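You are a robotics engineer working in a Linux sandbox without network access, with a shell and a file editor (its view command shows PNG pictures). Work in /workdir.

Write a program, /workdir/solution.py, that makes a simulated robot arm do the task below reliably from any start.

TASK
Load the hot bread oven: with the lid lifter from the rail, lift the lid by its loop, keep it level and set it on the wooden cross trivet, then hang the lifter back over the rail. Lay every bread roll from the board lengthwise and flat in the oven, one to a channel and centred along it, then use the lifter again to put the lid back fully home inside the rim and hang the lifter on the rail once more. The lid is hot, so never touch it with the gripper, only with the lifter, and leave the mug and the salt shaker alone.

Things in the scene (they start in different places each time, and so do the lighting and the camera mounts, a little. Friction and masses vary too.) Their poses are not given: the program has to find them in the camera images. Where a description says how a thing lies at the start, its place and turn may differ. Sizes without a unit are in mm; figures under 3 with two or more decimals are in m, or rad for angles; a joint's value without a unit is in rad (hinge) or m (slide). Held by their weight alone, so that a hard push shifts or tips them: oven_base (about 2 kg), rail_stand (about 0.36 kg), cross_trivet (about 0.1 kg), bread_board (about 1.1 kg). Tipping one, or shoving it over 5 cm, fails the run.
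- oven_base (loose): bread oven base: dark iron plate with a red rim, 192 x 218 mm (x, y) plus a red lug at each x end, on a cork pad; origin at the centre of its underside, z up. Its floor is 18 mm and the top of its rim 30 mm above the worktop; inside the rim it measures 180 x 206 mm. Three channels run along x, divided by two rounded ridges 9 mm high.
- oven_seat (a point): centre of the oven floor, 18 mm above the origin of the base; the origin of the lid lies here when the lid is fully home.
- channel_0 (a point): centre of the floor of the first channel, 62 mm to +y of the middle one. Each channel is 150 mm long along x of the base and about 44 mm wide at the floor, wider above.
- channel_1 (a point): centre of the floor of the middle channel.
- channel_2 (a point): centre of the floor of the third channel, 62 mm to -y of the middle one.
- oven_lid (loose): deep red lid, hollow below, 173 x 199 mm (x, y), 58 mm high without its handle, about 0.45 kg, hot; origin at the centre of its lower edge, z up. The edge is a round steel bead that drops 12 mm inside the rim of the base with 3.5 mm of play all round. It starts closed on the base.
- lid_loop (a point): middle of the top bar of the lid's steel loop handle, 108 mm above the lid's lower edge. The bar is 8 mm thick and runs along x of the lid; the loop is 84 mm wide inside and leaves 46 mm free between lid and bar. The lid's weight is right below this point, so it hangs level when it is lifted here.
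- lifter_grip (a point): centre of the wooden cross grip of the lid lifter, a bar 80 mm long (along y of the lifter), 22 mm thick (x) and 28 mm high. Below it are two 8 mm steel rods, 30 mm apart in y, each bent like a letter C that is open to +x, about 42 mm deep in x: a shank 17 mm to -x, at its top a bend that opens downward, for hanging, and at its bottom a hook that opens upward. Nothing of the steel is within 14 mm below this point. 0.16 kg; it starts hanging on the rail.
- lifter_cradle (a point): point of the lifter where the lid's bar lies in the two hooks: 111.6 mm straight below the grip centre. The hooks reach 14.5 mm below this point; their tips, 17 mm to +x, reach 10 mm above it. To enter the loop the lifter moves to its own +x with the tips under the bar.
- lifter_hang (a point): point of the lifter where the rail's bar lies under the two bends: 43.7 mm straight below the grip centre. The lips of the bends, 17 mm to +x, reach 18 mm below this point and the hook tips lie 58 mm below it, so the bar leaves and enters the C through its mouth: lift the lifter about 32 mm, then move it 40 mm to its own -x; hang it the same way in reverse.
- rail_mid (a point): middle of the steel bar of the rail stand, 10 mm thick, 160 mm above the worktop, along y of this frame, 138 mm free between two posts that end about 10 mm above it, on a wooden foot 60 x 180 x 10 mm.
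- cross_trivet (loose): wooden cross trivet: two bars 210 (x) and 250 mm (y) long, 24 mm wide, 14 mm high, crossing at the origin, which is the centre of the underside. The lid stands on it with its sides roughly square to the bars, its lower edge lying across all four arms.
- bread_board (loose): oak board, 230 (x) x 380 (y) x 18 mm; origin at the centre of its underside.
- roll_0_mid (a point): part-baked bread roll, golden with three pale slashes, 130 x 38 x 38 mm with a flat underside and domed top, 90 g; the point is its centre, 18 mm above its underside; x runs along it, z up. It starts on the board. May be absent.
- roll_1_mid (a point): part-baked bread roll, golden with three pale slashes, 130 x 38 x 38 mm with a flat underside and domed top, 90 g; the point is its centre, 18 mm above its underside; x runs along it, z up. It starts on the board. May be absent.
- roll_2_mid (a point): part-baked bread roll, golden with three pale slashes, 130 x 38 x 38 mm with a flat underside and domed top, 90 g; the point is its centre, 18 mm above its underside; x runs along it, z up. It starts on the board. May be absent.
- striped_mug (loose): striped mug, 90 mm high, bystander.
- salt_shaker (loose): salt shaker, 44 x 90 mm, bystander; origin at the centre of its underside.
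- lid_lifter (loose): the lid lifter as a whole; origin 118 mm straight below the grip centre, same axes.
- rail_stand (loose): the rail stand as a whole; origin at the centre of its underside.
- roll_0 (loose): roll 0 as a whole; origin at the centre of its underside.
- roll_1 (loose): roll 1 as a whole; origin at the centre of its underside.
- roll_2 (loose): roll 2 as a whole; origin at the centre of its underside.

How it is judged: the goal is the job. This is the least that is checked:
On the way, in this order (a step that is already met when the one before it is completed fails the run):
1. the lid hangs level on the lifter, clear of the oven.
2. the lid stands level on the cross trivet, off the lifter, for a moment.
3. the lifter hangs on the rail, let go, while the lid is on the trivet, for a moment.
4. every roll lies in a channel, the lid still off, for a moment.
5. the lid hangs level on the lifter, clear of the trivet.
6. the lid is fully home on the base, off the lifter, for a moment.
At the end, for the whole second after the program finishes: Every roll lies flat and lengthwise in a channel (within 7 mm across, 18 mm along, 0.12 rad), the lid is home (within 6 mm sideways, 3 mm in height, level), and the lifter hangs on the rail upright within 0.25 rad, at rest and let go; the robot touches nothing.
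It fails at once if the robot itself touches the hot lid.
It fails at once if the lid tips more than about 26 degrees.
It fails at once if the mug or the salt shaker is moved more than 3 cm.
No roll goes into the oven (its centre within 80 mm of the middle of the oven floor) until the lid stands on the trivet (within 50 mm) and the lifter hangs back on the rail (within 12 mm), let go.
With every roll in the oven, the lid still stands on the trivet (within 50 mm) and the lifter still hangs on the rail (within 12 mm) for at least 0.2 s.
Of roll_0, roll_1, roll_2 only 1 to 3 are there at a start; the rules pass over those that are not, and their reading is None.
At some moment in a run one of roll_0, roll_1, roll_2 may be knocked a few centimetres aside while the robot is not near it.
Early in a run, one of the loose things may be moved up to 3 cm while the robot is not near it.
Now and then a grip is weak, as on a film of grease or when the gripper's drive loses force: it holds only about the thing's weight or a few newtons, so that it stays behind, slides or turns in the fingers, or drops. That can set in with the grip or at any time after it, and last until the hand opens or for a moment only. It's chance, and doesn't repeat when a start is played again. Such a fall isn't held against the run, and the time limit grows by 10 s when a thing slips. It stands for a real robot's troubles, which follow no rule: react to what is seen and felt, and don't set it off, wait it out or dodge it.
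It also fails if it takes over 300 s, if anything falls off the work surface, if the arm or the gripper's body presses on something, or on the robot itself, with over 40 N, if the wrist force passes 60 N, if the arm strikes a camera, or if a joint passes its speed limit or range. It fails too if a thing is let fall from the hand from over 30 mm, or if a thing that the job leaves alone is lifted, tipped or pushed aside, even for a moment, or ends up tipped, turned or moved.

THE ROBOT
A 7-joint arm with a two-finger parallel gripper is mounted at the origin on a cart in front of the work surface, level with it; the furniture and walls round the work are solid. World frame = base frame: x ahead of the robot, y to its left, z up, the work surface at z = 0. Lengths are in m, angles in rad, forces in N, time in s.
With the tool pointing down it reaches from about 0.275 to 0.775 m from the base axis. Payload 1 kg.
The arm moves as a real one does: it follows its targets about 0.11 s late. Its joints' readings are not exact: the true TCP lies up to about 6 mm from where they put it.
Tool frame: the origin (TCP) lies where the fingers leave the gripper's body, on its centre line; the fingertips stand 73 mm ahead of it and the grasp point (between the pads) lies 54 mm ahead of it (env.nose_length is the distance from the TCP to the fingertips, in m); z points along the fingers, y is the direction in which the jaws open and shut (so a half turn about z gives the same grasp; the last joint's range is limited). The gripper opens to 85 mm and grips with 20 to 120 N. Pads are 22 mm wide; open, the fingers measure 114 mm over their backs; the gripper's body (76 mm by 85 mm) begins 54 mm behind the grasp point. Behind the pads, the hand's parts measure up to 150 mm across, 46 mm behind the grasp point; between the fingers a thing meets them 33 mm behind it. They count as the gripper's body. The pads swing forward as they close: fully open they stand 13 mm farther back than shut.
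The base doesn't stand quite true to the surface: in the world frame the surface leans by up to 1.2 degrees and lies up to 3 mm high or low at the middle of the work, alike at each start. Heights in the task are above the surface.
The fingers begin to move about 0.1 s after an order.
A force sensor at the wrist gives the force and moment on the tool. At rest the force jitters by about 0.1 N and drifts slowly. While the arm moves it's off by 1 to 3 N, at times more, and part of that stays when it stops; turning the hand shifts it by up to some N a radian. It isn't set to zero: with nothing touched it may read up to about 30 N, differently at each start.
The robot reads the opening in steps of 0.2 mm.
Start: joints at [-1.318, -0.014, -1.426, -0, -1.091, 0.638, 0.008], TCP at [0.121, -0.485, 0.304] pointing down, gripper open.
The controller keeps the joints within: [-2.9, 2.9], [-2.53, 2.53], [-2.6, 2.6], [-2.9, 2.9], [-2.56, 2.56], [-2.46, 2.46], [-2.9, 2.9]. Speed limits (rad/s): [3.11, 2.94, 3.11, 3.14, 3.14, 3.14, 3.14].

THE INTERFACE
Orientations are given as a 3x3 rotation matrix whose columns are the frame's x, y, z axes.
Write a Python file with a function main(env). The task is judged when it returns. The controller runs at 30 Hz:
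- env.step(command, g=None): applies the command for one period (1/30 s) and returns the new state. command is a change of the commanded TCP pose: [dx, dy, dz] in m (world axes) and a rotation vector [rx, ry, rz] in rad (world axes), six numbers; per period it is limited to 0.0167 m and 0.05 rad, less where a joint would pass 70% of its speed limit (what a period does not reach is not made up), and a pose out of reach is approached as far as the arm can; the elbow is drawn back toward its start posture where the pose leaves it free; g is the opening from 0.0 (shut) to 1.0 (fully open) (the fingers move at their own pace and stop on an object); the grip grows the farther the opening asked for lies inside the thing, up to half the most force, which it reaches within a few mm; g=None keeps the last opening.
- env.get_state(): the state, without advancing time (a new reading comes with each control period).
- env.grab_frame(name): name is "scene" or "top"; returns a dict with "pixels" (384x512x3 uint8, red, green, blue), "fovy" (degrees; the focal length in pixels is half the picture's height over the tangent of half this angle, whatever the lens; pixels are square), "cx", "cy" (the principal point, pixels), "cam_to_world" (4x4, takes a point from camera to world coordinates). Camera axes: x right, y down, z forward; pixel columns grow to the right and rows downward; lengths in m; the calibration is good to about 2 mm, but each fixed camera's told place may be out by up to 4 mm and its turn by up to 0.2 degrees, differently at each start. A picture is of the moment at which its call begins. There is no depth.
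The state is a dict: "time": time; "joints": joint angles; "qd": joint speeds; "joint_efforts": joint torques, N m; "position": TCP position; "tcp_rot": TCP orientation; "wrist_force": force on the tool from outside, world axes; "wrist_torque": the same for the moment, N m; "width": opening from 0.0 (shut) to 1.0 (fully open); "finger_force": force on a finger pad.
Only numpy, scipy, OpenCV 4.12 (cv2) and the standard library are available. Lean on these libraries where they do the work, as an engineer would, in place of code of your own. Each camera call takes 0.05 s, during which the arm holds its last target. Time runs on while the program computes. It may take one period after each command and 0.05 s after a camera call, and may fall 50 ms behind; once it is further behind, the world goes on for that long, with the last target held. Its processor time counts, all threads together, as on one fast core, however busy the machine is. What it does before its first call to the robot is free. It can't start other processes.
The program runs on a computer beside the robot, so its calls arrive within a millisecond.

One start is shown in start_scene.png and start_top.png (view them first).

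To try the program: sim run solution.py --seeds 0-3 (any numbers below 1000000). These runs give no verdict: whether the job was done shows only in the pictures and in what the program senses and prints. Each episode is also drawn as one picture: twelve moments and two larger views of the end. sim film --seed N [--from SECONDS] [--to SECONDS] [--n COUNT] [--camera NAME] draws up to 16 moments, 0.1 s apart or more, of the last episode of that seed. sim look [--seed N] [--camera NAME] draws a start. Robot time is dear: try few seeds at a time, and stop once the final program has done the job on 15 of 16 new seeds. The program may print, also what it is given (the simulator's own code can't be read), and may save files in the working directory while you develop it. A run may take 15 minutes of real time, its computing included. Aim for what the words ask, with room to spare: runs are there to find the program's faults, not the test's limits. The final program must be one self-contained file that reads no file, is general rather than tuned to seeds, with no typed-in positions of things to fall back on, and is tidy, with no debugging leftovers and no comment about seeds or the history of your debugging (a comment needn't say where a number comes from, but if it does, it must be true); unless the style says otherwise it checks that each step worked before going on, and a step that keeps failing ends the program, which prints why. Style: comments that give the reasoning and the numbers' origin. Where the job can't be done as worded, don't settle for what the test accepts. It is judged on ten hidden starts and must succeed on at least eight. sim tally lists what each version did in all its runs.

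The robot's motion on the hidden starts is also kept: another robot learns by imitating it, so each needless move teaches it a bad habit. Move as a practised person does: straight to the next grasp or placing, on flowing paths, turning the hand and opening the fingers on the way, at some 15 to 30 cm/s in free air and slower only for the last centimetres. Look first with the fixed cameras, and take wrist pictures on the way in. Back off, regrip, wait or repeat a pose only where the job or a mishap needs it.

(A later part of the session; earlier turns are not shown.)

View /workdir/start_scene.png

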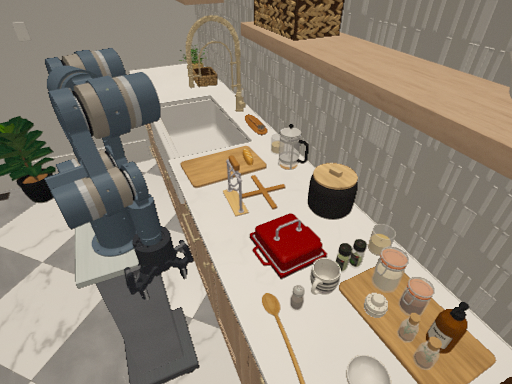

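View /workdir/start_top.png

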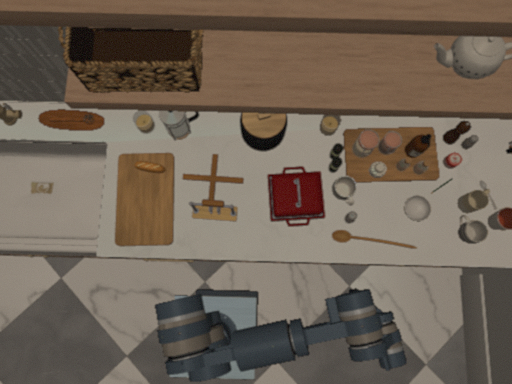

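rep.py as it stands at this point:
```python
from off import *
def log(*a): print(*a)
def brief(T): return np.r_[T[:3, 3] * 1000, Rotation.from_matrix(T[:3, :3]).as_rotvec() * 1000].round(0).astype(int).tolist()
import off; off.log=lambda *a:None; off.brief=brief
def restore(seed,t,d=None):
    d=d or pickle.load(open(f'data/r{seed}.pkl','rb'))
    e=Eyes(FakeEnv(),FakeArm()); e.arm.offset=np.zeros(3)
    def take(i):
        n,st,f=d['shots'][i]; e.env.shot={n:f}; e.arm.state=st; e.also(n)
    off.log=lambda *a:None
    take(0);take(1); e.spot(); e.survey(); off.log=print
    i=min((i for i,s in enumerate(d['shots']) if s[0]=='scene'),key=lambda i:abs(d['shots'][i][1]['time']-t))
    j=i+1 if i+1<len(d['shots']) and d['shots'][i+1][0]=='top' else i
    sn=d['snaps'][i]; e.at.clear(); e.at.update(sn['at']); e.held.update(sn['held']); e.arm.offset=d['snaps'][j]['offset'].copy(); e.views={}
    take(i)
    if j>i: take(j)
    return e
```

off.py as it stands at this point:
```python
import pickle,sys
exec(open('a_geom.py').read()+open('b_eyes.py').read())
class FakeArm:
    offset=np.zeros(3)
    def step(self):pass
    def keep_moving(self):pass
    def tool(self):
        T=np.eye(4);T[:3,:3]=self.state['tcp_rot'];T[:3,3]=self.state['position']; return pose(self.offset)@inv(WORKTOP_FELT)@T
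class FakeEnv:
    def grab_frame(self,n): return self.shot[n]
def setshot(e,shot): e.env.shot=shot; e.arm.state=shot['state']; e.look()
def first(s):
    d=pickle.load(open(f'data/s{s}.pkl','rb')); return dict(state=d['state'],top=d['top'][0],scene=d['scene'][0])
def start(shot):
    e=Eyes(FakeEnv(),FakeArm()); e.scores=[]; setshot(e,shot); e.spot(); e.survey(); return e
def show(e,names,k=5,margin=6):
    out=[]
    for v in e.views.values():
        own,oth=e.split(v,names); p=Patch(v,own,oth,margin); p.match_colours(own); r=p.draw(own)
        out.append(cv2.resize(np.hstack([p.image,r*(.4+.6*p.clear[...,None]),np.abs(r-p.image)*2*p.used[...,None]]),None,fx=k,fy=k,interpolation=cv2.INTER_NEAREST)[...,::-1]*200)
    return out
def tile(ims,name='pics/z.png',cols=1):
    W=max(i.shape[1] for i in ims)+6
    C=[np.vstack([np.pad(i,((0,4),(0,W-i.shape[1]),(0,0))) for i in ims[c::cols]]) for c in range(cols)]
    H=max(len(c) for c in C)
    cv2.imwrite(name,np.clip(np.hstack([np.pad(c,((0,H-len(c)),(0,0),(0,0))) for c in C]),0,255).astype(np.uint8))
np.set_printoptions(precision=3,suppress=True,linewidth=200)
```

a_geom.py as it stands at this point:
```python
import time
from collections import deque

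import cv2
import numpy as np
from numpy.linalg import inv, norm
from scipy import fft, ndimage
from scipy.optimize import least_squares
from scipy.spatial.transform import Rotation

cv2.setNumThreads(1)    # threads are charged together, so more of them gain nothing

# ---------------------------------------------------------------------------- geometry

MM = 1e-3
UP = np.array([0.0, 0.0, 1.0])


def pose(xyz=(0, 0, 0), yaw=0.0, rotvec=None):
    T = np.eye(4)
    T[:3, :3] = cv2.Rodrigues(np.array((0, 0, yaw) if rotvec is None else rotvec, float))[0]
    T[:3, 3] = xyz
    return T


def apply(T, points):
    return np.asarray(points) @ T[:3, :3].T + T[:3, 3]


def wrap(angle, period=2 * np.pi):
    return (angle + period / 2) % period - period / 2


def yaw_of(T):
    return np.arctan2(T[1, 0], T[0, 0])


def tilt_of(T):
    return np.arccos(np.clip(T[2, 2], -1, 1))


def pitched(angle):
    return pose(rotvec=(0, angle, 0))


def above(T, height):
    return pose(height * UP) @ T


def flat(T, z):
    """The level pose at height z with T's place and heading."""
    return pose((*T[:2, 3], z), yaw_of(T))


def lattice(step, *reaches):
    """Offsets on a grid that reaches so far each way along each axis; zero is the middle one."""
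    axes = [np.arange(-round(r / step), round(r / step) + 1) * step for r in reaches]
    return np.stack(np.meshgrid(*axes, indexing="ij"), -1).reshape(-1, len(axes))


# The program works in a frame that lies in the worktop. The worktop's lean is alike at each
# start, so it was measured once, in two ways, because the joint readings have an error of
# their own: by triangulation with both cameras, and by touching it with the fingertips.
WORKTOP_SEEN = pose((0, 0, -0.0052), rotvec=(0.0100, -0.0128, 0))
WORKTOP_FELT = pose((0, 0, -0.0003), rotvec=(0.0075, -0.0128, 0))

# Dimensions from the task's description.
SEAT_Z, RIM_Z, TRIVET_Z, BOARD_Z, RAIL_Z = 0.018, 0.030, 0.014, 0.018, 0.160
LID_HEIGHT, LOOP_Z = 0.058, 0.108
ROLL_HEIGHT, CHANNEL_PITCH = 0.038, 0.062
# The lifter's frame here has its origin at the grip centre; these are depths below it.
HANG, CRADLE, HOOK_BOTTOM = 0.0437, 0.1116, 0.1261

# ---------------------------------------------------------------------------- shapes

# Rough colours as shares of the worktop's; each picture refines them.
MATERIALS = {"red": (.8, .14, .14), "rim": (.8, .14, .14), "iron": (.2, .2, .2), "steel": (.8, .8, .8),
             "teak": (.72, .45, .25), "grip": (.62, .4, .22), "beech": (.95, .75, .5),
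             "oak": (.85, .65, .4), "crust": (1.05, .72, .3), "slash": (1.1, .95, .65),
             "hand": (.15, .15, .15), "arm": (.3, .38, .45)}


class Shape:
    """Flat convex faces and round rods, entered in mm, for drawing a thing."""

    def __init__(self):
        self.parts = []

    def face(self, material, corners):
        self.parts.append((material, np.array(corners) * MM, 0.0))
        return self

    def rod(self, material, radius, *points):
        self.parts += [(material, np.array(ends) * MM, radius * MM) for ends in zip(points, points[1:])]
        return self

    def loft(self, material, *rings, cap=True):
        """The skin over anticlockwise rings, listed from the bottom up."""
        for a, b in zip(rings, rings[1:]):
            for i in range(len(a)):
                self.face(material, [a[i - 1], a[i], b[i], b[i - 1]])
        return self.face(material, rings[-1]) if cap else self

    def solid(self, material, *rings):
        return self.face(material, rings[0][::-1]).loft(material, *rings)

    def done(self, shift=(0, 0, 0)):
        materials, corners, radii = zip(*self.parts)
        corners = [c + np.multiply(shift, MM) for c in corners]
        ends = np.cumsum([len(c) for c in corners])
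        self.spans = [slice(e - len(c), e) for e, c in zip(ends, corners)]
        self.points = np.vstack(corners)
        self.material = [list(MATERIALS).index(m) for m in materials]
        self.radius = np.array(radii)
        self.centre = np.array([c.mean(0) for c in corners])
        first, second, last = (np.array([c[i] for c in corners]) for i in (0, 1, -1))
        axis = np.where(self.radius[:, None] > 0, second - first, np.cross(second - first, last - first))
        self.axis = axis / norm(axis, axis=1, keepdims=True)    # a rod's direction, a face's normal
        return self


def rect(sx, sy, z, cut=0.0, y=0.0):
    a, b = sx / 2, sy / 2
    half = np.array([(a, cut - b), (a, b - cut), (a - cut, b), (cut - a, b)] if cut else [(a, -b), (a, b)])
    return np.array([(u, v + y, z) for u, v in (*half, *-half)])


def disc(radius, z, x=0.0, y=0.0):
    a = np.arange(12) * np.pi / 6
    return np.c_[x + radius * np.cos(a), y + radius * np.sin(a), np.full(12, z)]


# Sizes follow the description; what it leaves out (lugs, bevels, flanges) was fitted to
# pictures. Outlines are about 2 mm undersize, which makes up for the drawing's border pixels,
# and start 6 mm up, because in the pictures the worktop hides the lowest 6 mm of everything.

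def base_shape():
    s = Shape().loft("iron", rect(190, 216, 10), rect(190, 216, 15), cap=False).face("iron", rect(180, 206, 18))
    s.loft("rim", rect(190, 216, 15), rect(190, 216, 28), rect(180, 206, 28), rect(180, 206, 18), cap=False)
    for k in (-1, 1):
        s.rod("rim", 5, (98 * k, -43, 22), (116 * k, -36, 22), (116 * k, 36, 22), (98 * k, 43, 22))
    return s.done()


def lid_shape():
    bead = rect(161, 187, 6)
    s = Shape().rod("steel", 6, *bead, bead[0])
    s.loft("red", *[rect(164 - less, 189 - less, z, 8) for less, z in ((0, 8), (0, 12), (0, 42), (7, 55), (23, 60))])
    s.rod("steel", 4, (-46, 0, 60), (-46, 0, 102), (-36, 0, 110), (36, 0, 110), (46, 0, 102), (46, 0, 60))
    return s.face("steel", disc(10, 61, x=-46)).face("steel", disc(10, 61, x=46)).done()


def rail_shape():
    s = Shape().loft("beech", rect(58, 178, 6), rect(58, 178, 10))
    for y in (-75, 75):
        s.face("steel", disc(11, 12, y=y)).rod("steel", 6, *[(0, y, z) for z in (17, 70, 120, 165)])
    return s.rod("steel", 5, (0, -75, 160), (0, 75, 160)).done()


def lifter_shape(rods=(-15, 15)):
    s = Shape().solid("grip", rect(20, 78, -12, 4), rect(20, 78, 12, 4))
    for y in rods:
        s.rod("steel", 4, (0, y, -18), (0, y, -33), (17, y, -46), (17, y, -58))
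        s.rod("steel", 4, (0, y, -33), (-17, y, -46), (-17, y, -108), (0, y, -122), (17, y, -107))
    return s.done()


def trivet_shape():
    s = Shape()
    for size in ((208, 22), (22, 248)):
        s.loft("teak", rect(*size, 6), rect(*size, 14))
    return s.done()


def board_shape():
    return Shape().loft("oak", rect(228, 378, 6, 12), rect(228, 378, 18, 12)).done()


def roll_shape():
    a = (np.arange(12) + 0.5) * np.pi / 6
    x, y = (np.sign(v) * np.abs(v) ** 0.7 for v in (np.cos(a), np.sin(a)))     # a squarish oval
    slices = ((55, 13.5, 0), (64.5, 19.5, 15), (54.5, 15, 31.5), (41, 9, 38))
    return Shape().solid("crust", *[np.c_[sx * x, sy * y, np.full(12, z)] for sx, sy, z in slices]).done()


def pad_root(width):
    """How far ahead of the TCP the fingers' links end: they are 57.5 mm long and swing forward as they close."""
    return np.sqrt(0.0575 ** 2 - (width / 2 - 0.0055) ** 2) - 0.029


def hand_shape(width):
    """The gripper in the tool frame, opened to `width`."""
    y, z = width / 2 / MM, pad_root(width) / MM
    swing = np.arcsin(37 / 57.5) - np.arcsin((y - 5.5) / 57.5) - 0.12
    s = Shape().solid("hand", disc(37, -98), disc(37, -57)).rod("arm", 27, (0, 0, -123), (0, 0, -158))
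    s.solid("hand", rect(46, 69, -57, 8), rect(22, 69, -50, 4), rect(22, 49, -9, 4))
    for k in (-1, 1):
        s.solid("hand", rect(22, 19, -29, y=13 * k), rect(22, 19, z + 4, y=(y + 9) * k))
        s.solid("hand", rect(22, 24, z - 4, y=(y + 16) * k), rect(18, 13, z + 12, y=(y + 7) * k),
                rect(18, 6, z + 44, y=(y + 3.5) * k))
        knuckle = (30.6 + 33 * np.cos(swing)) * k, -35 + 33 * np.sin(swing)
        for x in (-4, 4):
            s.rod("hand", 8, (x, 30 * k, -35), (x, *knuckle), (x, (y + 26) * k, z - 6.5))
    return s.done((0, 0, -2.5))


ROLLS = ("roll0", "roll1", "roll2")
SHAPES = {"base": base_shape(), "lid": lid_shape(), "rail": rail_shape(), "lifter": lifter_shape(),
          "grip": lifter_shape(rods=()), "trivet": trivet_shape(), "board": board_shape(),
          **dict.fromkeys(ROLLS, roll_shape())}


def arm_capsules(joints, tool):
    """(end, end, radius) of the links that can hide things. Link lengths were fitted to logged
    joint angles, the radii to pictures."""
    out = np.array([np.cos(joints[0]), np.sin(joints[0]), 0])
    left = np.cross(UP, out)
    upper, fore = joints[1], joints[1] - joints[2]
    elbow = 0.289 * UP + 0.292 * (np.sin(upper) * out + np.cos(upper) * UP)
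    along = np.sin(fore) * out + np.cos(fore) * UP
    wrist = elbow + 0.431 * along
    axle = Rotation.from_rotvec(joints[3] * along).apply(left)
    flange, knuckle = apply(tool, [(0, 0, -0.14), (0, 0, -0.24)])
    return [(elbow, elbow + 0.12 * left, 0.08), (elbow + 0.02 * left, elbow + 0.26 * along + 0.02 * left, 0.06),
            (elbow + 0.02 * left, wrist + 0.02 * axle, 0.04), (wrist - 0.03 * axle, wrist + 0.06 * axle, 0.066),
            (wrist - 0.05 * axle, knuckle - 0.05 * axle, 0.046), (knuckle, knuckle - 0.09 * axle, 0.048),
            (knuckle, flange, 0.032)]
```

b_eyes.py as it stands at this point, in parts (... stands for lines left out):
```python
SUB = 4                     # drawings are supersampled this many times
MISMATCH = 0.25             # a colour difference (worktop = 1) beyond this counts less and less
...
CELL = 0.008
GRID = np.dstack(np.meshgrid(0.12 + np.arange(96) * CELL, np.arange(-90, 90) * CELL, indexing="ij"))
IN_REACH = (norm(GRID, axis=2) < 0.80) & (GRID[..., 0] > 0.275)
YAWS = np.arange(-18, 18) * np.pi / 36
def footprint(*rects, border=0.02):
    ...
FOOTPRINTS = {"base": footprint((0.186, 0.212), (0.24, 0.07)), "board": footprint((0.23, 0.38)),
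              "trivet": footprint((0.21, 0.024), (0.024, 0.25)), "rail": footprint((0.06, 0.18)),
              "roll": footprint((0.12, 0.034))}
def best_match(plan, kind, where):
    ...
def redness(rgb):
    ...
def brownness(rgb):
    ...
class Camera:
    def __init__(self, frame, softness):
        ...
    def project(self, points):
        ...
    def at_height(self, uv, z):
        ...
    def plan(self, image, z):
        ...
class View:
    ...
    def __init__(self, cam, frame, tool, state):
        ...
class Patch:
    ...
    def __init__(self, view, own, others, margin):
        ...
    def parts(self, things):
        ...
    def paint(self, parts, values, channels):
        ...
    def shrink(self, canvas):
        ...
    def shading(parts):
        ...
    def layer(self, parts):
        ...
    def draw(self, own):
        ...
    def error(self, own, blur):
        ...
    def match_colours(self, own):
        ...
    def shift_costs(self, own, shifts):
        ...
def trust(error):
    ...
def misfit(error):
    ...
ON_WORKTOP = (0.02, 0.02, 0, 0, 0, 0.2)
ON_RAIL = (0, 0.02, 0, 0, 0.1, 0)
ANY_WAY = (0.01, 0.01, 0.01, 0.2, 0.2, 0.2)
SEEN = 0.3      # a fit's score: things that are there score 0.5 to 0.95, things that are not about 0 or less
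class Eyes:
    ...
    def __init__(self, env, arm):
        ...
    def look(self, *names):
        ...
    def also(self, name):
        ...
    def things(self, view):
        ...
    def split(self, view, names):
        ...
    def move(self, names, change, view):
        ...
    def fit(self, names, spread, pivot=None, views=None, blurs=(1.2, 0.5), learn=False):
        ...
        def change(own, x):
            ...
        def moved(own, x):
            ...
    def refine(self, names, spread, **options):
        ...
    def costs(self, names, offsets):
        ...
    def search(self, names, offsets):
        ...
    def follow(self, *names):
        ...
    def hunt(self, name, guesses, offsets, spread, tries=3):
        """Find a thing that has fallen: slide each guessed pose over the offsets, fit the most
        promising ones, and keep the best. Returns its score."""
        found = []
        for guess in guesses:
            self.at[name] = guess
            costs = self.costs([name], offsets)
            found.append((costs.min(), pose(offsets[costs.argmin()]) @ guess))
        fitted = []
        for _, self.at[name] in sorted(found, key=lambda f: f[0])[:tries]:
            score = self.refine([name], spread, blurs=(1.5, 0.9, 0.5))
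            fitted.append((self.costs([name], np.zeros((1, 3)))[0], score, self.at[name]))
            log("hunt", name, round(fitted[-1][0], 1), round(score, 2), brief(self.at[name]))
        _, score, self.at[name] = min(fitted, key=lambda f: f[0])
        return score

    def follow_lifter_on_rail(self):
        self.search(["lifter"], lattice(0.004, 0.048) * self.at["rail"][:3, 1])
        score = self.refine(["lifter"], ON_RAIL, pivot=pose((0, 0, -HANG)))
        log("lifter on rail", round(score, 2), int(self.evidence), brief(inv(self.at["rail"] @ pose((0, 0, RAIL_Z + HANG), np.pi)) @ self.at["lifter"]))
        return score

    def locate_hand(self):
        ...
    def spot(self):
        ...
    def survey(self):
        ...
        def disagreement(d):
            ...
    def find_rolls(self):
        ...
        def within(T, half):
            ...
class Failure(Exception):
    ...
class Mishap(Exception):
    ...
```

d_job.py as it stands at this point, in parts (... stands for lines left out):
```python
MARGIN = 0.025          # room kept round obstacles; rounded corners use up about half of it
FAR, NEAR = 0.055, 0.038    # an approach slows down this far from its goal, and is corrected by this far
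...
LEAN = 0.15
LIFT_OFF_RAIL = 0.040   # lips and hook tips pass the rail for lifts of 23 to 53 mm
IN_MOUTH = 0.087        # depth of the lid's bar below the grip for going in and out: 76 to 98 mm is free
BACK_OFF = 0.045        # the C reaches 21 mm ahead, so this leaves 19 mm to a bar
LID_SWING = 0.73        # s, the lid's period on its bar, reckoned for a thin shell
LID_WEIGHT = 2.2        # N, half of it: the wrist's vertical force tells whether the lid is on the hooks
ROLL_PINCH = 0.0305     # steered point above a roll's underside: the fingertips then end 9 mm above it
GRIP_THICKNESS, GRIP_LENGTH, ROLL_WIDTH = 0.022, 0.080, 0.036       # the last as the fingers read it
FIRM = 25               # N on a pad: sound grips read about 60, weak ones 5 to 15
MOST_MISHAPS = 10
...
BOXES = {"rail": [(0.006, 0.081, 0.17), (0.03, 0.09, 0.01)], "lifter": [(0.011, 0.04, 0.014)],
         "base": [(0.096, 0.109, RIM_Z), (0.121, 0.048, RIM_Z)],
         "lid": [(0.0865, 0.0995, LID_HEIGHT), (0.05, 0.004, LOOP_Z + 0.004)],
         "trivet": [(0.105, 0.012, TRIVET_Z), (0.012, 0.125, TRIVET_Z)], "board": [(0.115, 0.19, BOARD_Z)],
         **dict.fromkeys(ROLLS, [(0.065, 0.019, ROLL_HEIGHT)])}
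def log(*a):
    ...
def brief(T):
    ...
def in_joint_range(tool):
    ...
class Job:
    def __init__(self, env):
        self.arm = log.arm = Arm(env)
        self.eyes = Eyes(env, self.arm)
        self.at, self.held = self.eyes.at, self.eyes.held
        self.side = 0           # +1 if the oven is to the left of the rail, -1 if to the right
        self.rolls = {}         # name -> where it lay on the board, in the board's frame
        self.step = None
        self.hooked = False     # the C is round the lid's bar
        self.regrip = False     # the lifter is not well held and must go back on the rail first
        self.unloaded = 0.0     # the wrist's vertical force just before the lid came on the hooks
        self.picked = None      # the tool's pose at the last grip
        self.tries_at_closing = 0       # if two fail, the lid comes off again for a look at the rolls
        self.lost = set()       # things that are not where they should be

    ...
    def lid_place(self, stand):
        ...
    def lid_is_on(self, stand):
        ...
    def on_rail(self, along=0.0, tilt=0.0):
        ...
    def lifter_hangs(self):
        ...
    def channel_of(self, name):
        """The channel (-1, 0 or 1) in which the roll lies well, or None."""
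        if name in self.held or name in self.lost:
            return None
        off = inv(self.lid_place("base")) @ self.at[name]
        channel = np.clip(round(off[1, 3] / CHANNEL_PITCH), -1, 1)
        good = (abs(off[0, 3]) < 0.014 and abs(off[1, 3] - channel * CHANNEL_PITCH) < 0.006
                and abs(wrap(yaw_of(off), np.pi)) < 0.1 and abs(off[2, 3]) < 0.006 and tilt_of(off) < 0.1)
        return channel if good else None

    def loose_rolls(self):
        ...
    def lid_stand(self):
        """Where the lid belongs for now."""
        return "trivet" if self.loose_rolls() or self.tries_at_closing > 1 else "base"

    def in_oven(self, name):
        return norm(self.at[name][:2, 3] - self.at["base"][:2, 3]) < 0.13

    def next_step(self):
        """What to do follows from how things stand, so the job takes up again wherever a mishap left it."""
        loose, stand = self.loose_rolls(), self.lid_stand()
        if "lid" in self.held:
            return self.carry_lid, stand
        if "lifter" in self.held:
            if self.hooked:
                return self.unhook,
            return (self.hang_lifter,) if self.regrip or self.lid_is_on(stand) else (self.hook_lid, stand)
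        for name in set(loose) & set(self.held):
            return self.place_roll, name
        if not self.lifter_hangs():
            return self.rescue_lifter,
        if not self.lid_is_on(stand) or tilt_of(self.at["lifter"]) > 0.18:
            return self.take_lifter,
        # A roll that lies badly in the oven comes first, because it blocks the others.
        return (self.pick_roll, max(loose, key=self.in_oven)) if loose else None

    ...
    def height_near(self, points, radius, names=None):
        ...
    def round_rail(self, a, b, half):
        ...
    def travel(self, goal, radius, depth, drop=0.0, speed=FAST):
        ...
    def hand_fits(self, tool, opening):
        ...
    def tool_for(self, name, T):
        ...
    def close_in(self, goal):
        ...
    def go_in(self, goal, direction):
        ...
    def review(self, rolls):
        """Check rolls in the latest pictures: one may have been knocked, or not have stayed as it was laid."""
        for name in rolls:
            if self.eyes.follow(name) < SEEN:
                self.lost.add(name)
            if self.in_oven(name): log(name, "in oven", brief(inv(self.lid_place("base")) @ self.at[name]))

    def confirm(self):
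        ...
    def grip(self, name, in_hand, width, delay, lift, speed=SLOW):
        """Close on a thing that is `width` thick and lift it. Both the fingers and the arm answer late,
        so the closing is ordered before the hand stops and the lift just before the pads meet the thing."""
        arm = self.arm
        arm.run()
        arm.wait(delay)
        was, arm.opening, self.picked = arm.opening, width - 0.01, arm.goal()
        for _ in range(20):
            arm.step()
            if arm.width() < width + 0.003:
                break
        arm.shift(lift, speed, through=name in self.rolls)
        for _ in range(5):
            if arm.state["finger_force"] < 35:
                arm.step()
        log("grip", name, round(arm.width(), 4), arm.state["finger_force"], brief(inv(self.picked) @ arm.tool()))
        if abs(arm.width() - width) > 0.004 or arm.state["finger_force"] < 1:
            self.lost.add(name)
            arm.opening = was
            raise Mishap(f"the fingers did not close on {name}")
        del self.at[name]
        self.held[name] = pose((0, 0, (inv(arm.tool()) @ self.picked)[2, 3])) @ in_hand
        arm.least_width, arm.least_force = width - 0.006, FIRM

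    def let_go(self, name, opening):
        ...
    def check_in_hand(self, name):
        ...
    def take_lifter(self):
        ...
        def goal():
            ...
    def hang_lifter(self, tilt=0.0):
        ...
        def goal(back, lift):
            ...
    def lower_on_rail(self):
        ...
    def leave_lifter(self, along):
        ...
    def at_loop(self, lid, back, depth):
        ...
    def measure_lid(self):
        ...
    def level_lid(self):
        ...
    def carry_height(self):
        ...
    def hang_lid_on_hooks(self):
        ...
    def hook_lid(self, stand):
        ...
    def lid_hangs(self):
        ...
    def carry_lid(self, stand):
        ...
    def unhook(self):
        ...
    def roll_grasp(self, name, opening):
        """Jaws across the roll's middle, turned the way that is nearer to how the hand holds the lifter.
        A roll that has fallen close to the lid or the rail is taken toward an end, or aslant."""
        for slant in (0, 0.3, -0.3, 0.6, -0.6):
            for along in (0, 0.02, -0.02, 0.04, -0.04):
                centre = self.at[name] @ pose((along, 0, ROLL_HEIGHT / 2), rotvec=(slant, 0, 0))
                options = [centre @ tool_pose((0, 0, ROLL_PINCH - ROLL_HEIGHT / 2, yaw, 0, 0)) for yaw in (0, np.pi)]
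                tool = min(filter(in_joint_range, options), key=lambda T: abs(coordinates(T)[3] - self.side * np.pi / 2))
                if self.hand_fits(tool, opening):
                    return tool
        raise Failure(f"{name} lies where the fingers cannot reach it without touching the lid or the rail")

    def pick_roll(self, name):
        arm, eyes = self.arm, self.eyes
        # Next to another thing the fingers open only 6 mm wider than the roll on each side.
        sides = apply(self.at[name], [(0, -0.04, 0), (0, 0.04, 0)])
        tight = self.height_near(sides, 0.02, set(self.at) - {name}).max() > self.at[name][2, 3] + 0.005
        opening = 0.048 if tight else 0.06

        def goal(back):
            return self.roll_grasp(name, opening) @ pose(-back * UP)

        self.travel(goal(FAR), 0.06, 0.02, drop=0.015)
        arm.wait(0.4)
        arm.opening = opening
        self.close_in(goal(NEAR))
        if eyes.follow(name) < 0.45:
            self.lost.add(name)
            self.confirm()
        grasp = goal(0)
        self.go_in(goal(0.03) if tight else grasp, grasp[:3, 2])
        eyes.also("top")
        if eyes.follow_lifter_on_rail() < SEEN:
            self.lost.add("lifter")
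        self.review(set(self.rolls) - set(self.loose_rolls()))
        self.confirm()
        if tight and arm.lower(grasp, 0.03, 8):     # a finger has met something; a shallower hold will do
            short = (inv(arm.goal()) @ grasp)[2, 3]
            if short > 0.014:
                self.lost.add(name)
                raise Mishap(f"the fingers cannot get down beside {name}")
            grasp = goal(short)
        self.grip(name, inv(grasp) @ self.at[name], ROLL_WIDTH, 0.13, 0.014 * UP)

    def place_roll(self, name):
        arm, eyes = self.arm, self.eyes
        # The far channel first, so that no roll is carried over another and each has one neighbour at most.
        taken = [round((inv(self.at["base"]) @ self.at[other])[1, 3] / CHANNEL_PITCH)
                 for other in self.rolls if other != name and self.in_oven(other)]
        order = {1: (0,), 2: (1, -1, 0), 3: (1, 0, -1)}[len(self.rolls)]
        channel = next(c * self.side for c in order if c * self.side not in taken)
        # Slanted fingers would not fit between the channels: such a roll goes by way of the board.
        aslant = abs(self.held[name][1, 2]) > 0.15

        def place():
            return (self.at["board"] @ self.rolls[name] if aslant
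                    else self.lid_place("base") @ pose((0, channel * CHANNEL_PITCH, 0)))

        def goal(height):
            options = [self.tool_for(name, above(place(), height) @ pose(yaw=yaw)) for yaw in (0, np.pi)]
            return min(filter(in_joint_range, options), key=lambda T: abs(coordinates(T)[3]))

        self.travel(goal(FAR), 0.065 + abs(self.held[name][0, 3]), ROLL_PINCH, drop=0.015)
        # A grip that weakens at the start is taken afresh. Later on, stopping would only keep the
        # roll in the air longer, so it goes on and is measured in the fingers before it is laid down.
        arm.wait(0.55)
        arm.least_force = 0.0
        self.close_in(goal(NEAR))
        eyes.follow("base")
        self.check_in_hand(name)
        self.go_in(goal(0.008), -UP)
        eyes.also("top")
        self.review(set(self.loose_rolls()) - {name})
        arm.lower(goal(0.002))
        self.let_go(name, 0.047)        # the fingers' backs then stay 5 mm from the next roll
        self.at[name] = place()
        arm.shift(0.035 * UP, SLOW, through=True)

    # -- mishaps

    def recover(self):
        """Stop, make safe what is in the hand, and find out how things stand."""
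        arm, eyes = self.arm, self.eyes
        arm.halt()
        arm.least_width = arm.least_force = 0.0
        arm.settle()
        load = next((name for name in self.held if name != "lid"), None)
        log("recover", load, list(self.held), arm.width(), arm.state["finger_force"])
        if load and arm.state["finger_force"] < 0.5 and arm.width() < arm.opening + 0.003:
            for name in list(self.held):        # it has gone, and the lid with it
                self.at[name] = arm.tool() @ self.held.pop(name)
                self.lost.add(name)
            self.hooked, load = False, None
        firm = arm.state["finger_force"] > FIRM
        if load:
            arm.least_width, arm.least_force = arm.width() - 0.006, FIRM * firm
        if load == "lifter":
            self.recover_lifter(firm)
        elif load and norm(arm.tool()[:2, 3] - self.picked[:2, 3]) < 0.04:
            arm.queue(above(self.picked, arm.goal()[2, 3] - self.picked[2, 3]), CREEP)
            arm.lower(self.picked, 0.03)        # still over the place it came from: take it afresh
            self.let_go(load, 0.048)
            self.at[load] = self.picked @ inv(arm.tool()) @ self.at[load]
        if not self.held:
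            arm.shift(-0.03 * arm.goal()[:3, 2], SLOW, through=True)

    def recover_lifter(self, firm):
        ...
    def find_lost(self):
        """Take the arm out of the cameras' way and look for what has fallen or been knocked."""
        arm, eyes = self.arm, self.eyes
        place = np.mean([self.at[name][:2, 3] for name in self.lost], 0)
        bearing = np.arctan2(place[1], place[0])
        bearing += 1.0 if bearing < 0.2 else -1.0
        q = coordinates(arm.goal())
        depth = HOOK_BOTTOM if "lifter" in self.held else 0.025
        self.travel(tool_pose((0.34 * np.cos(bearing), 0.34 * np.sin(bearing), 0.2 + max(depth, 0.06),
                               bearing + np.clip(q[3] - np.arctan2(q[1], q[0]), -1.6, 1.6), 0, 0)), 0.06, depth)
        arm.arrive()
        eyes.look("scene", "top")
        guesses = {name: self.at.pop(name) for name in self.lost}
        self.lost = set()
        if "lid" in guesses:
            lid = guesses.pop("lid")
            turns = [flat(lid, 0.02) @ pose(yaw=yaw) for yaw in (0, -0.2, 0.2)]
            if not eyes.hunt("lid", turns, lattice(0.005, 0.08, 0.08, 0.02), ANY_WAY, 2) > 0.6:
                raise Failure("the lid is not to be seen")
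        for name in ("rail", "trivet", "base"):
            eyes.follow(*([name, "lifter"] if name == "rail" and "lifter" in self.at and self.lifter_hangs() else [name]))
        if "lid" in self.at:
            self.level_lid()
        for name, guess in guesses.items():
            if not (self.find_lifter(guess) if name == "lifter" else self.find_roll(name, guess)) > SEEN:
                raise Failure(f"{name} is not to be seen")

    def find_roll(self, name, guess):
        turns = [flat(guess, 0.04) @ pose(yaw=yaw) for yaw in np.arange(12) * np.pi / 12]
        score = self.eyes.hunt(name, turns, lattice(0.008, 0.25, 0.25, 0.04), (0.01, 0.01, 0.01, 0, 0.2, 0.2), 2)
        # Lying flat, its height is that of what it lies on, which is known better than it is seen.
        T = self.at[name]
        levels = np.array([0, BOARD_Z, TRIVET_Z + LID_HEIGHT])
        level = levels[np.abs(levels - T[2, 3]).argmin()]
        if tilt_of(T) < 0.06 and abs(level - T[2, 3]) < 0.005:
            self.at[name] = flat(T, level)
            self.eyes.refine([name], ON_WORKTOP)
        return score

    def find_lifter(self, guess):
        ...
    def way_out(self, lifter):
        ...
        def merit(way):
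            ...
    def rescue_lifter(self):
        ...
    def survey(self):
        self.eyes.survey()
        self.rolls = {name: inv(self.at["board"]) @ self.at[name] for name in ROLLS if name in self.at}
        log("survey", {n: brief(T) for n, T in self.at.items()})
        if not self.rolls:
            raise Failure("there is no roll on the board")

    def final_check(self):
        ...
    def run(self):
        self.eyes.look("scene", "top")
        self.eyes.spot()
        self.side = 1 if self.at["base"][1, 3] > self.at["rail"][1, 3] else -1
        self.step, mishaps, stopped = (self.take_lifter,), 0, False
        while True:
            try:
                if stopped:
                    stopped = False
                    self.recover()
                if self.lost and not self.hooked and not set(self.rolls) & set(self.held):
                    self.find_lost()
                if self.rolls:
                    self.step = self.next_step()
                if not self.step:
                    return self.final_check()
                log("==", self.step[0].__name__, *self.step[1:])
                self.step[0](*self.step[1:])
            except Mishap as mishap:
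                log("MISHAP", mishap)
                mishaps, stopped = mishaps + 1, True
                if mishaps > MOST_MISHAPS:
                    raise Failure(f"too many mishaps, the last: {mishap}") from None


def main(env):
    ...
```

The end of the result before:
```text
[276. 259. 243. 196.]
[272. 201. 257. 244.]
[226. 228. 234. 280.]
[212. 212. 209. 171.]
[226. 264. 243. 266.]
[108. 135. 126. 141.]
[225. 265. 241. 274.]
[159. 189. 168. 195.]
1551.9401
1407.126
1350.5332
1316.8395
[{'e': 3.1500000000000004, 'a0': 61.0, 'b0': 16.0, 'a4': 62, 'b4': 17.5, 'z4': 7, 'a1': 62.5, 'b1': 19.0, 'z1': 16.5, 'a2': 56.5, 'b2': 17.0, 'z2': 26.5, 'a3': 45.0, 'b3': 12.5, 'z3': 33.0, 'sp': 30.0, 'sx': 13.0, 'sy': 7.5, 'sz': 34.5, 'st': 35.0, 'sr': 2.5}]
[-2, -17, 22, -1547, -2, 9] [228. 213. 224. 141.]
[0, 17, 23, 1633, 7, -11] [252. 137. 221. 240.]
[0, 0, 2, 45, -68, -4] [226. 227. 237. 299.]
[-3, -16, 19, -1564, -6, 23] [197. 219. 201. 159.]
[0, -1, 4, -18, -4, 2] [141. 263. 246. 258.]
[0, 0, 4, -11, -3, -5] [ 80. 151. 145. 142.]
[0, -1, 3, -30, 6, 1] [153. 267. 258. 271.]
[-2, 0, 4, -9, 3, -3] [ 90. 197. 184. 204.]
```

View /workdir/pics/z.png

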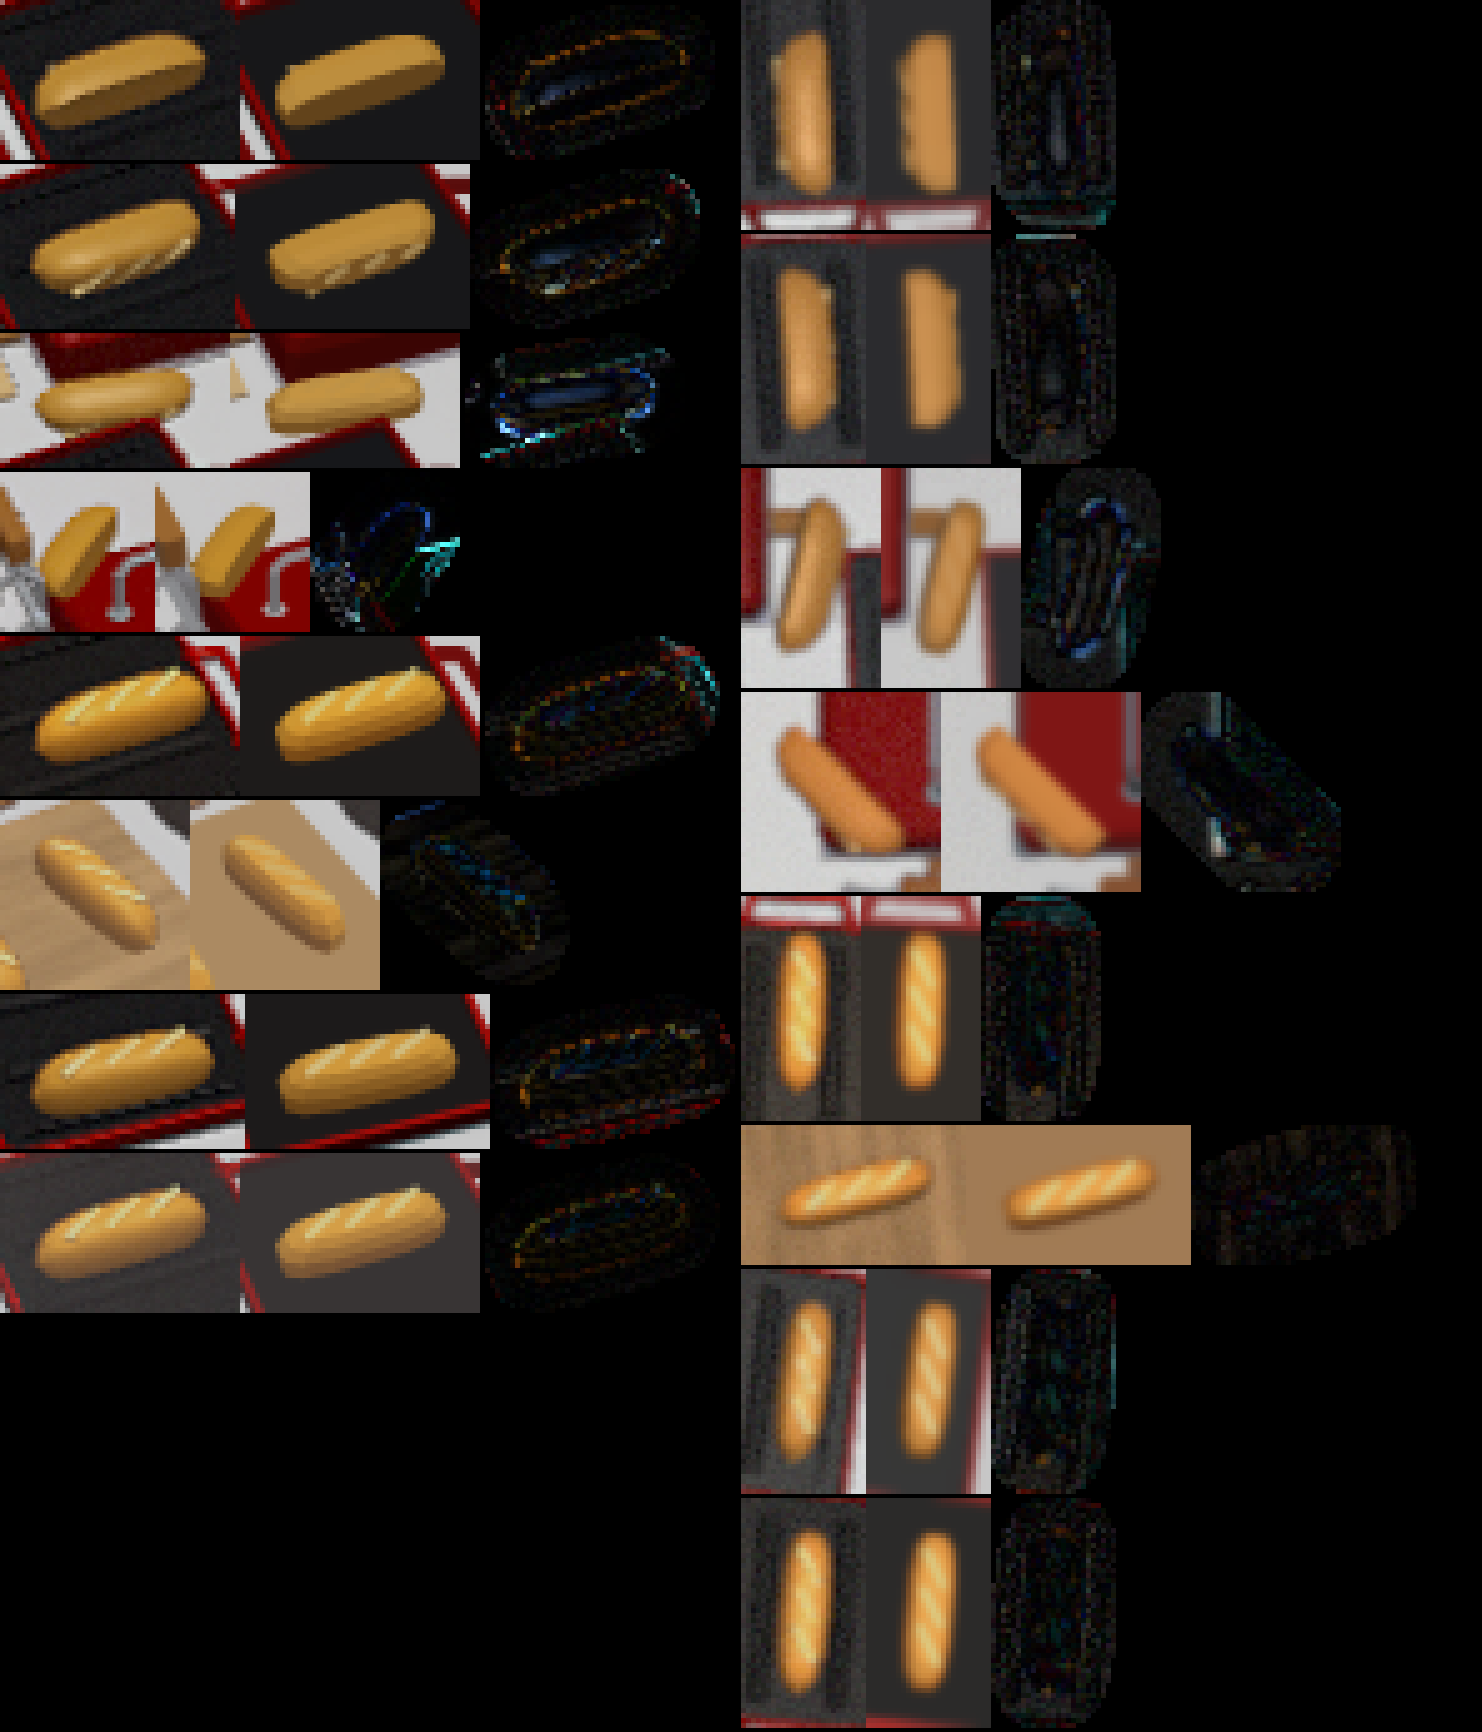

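```bash
cd /workdir; export OMP_NUM_THREADS=1; python3 - <<'E'
def rep(a,b):
    global s
    assert s.count(a)==1,(s.count(a),a)
    s=s.replace(a,b)
s=open('a_geom.py').read()
i=s.index('def roll_shape'); j=s.index('def pad_root')
s=s[:i]+'''def roll_shape():
    a = (np.arange(12) + 0.5) * np.pi / 6
    x, y = (np.sign(v) * np.abs(v) ** 0.63 for v in (np.cos(a), np.sin(a)))     # a squarish oval
    slices = ((61, 16, 3), (62.5, 19, 19.5), (56.5, 17, 29.5), (45, 12.5, 36))
    s = Shape().solid("crust", *[np.c_[sx * x, sy * y, np.full(12, z)] for sx, sy, z in slices])
    for middle in (-30, 0, 30):
        s.rod("slash", 2.5, (middle - 13, -7.5, 38), (middle + 13, 7.5, 38))
    return s.done()


'''+s[j:]
open('a_geom.py','w').write(s)

s=open('b_eyes.py').read()
rep('''            self.at[name] = guess
            costs = self.costs([name], offsets)
''','''            self.at[name] = guess
            sunken = apply(guess, SHAPES[name].points)[:, 2].min() + offsets[:, 2] < -0.008
            costs = np.where(sunken, np.inf, self.costs([name], offsets))
''')
rep('''    def follow_lifter_on_rail(self):''','''    def roll_angle(self, name):
        """How far a roll has rolled over about its length, in quarter turns, going by where its slashes
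        and its flat side show. Its pose is kept as if it lay flat."""
        level, axis, misfits = self.at[name], pose(ROLL_HEIGHT / 2 * UP), {}
        for quarters in (0, 1, -1, 2):
            self.at[name] = level @ axis @ pose(rotvec=(quarters * np.pi / 2, 0, 0)) @ inv(axis)
            self.refine([name], (0.003, 0.003, 0.003, 0.2, 0.05, 0.05), pivot=axis, blurs=(0.8, 0.4))
            misfits[quarters] = 0
            for view in self.views.values():
                own, others = self.split(view, [name])
                patch = Patch(view, [(SHAPES[name], level)], others, 2)
                misfits[quarters] += misfit(patch.error(own, 0.4))
        self.at[name] = level
        log("roll angle", {k: int(v) for k, v in misfits.items()})
        return min(misfits, key=misfits.get)

    def follow_lifter_on_rail(self):''')
open('b_eyes.py','w').write(s)

s=open('d_job.py').read()
rep("        self.rolls = {}         # name -> where it lay on the board, in the board's frame\n","        self.rolls = {}         # name -> quarter turns by which it has rolled over; 0 if it lies flat\n")
rep("self.rolls = {name: inv(self.at[\"board\"]) @ self.at[name] for name in ROLLS if name in self.at}","self.rolls = {name: 0 for name in ROLLS if name in self.at}")
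rep("        if name in self.held or name in self.lost:\n","        if name in self.held or name in self.lost or self.rolls[name]:\n")
rep('''        return (self.pick_roll, max(loose, key=self.in_oven)) if loose else None
''','''        if loose:
            name = max(loose, key=self.in_oven)
            has_room = self.room_on_board(name, self.at[name]) > 0.06
            return self.right_roll if self.rolls[name] and has_room else self.pick_roll, name
        return None
''')
rep('''    def next_step(self):''','''    def room_on_board(self, name, T):
        """How far a roll at T would be from the board's edges and from the other rolls."""
        x, y, z = np.abs((inv(self.at["board"]) @ T)[:3, 3])
        gaps = [norm(self.at[other][:2, 3] - T[:2, 3]) - 0.019 for other in self.rolls if other != name]
        return min(0.115 - x, 0.19 - y, *gaps) if abs(z - BOARD_Z) < 0.006 else 0

    def next_step(self):''')
rep('''            if self.eyes.follow(name) < SEEN:
                self.lost.add(name)
''','''            was = self.at[name]
            if self.eyes.follow(name) < SEEN:
                self.lost.add(name)
            elif self.in_oven(name) and norm(self.at[name][:2, 3] - was[:2, 3]) > 0.01:
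                self.rolls[name] = self.eyes.roll_angle(name)
''')
rep("abs(coordinates(T)[3] - self.side * np.pi / 2))","abs(coordinates(T)[3] - self.side * np.pi / 4))")
rep('''"""Jaws across the roll's middle, turned the way that is nearer to how the hand holds the lifter.''','''"""Jaws across the roll's middle, turned the way that is nearer to how the hand comes from the rail or the oven.''')
rep('''        self.grip(name, inv(grasp) @ self.at[name], ROLL_WIDTH, 0.13, 0.014 * UP)
''','''        self.grip(name, inv(grasp) @ self.at[name], ROLL_WIDTH, 0.13, 0.014 * UP)
        if arm.width() < ROLL_WIDTH - 0.0015:       # on its side it is 3 mm narrower
            self.rolls[name] = self.rolls[name] or 1
''')
rep("abs(arm.width() - width) > 0.004 or","abs(arm.width() - width) > 0.005 or")
rep("arm.least_width, arm.least_force = width - 0.006, FIRM","arm.least_width, arm.least_force = arm.width() - 0.004, FIRM")
rep("arm.least_width, arm.least_force = arm.width() - 0.006, FIRM * firm","arm.least_width, arm.least_force = arm.width() - 0.004, FIRM * firm")
rep('''        # Slanted fingers would not fit between the channels: such a roll goes by way of the board.
        aslant = abs(self.held[name][1, 2]) > 0.15

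        def place():
            return (self.at["board"] @ self.rolls[name] if aslant
                    else self.lid_place("base") @ pose((0, channel * CHANNEL_PITCH, 0)))
''','''        # A roll that is not flat, or is held aslant, goes to the roomiest place on the board first.
        to_board = self.rolls[name] or abs(self.held[name][1, 2]) > 0.15
        spot = max((self.at["board"] @ pose((0, y, BOARD_Z)) for y in np.linspace(-0.13, 0.13, 27)),
                   key=lambda T: self.room_on_board(name, T))

        def place():
            return spot if to_board else self.lid_place("base") @ pose((0, channel * CHANNEL_PITCH, 0))
''')
rep('''key=lambda T: abs(coordinates(T)[3]))''','''key=lambda T: abs(coordinates(T)[3] - self.side * np.pi / 4))''')
rep('''        self.go_in(goal(0.008), -UP)''','''        self.go_in(goal(0.02 if to_board else 0.008), -UP)''')
rep('''        arm.shift(0.035 * UP, SLOW, through=True)
''','''        arm.shift(0.035 * UP, SLOW, through=True)
        if to_board:
            self.lost.add(name)

    def right_roll(self, name):
        """Roll a toppled roll back: the sides of the fingers stroke its domed side forward and upward,
        which is how that side moves when it rolls. Past half-way it falls flat by itself."""
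        arm, roll = self.arm, self.at[name]
        onward = flat(roll, 0)[:3, 1] * (1 if self.rolls[name] == 1 else -1)
        stroke = [flat(roll, BOARD_Z + 0.021) @ pose(yaw=yaw) @ tool_pose(np.zeros(6)) for yaw in (np.pi / 2, -np.pi / 2)]
        tool = min(stroke, key=lambda T: abs(coordinates(T)[3]))

        def goal(forward, tip_height):      # the pads' sides are 11 mm from their middle
            return pose((forward - 0.011) * onward + tip_height * UP) @ tool

        self.travel(goal(-0.028, FAR), 0.06, 0.02, drop=0.015)
        arm.opening = 0.04
        arm.queue(goal(-0.028, 0.03), SLOW)
        if not arm.lower(goal(-0.028, 0.008)):
            arm.queue(goal(-0.019, 0.008), 0.04)
            arm.queue(goal(-0.003, 0.024), 0.04)
            arm.queue(goal(0.018, 0.034), 0.04)
        arm.shift(0.03 * UP, SLOW, through=True)
        self.lost.add(name)
        self.count_mishap(f"{name} will not lie flat")
''')
rep('''        place = np.mean([self.at[name][:2, 3] for name in self.lost], 0)
        bearing = np.arctan2(place[1], place[0])
        bearing += 1.0 if bearing < 0.2 else -1.0
        q = coordinates(arm.goal())
''','''        q = coordinates(arm.goal())
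        bearing = np.copysign(1.25, q[1])       # beside the cart, much as at the start
''')
rep("0.34 * np.cos(bearing), 0.34 * np.sin(bearing)","0.42 * np.cos(bearing), 0.42 * np.sin(bearing)")
rep('''            self.eyes.refine([name], ON_WORKTOP)
        return score
''','''            self.eyes.refine([name], ON_WORKTOP)
        self.rolls[name] = self.eyes.roll_angle(name)
        return score
''')
rep('''        self.step, mishaps, stopped = (self.take_lifter,), 0, False
''','''        self.step, stopped = (self.take_lifter,), False
''')
rep('''                mishaps, stopped = mishaps + 1, True
                if mishaps > MOST_MISHAPS:
                    raise Failure(f"too many mishaps, the last: {mishap}") from None
''','''                stopped = True
                self.count_mishap(mishap)
''')
rep('''    def recover(self):''','''    def count_mishap(self, reason):
        self.mishaps += 1
        if self.mishaps > MOST_MISHAPS:
            raise Failure(f"too many mishaps, the last being: {reason}")

    def recover(self):''')
rep("        self.step = None\n","        self.step, self.mishaps = None, 0\n")
open('d_job.py','w').write(s)
E
cat > t7.py <<'E'
from rep import *
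import off
exec(open('c_arm.py').read(),vars(off)); exec(open('d_job.py').read(),vars(off)); off.log=print
for seed,t in (('side',43.4),('side',57.8),('side',23.5),('drop1',23.3),(5,27.6),(4,13),(12,40.4),(7,25)):
    e=restore(seed,t); off.log=lambda *a:None
    if seed=='side' and t==23.5: e.at['roll0']=pose((.536,-.161,.014),-.3)
    if seed=='drop1': e.at['roll0']=pose((.573,.068,.073),.74)
    e.follow('roll0'); off.log=print; print(seed,e.roll_angle('roll0'))
e=restore('fall8',32.1); J=off.Job.__new__(off.Job); J.eyes=e; J.at=e.at; J.held=e.held
g=e.at.pop('lifter'); print(J.find_lifter(g)); L=e.at['lifter']; print(L)
tile(show(e,['lifter'],8,6))
fallen = np.arctan2(-L[2, 0], L[2, 2])
for slant in np.clip(fallen / 2, -0.7, 0.7) * np.array([1, 0.7, 0.4, 0]):
    grasp = pitched(slant - fallen) @ off.tool_pose((0, 0, 0, np.pi, 0, 0)); print(off.in_joint_range(L@grasp),J.hand_fits(L@grasp,.085),off.coordinates(L@grasp))
E
python3 t7.py
```

View /workdir/pics/z.png

```text
roll angle {0: 723, 1: 688, -1: 607, 2: 682}
side -1
roll angle {0: 716, 1: 610, -1: 683, 2: 672}
side 1
roll angle {0: 330, 1: 278, -1: 368, 2: 300}
side 1
roll angle {0: 277, 1: 273, -1: 206, 2: 241}
drop1 -1
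roll angle {0: 664, 1: 806, -1: 759, 2: 721}
5 0
roll angle {0: 99, 1: 212, -1: 176, 2: 164}
4 0
roll angle {0: 635, 1: 746, -1: 714, 2: 697}
12 0
roll angle {0: 390, 1: 546, -1: 503, 2: 446}
7 0
lifter on rail -0.83 90 [2, 2, 0, 0, 50, 0]
hunt grip -142.3 0.5 [381, 186, 32, 3, 11, 2646]
hunt grip -145.3 0.52 [382, 185, 40, 330, -132, -548]
hunt lifter -129.3 0.5 [381, 184, 37, 772, 2944, 313]
hunt lifter -125.0 0.36 [380, 186, 37, -32, -1422, -722]
hunt lifter -156.5 0.55 [381, 190, 38, 190, -1673, -1001]
0.54889596
[[-0.366  0.359 -0.859  0.381]
 [-0.587  0.627  0.512  0.19 ]
 [ 0.722  0.691 -0.019  0.038]
 [ 0.     0.     0.     1.   ]]
True False [ 0.381  0.19   0.038  2.095  0.484 -0.897]
True False [ 0.381  0.19   0.038  2.269  0.347 -0.826]
True False [ 0.381  0.19   0.038  2.426  0.201 -0.783]
True False [ 0.381  0.19   0.038  2.622  0.    -0.763]
```

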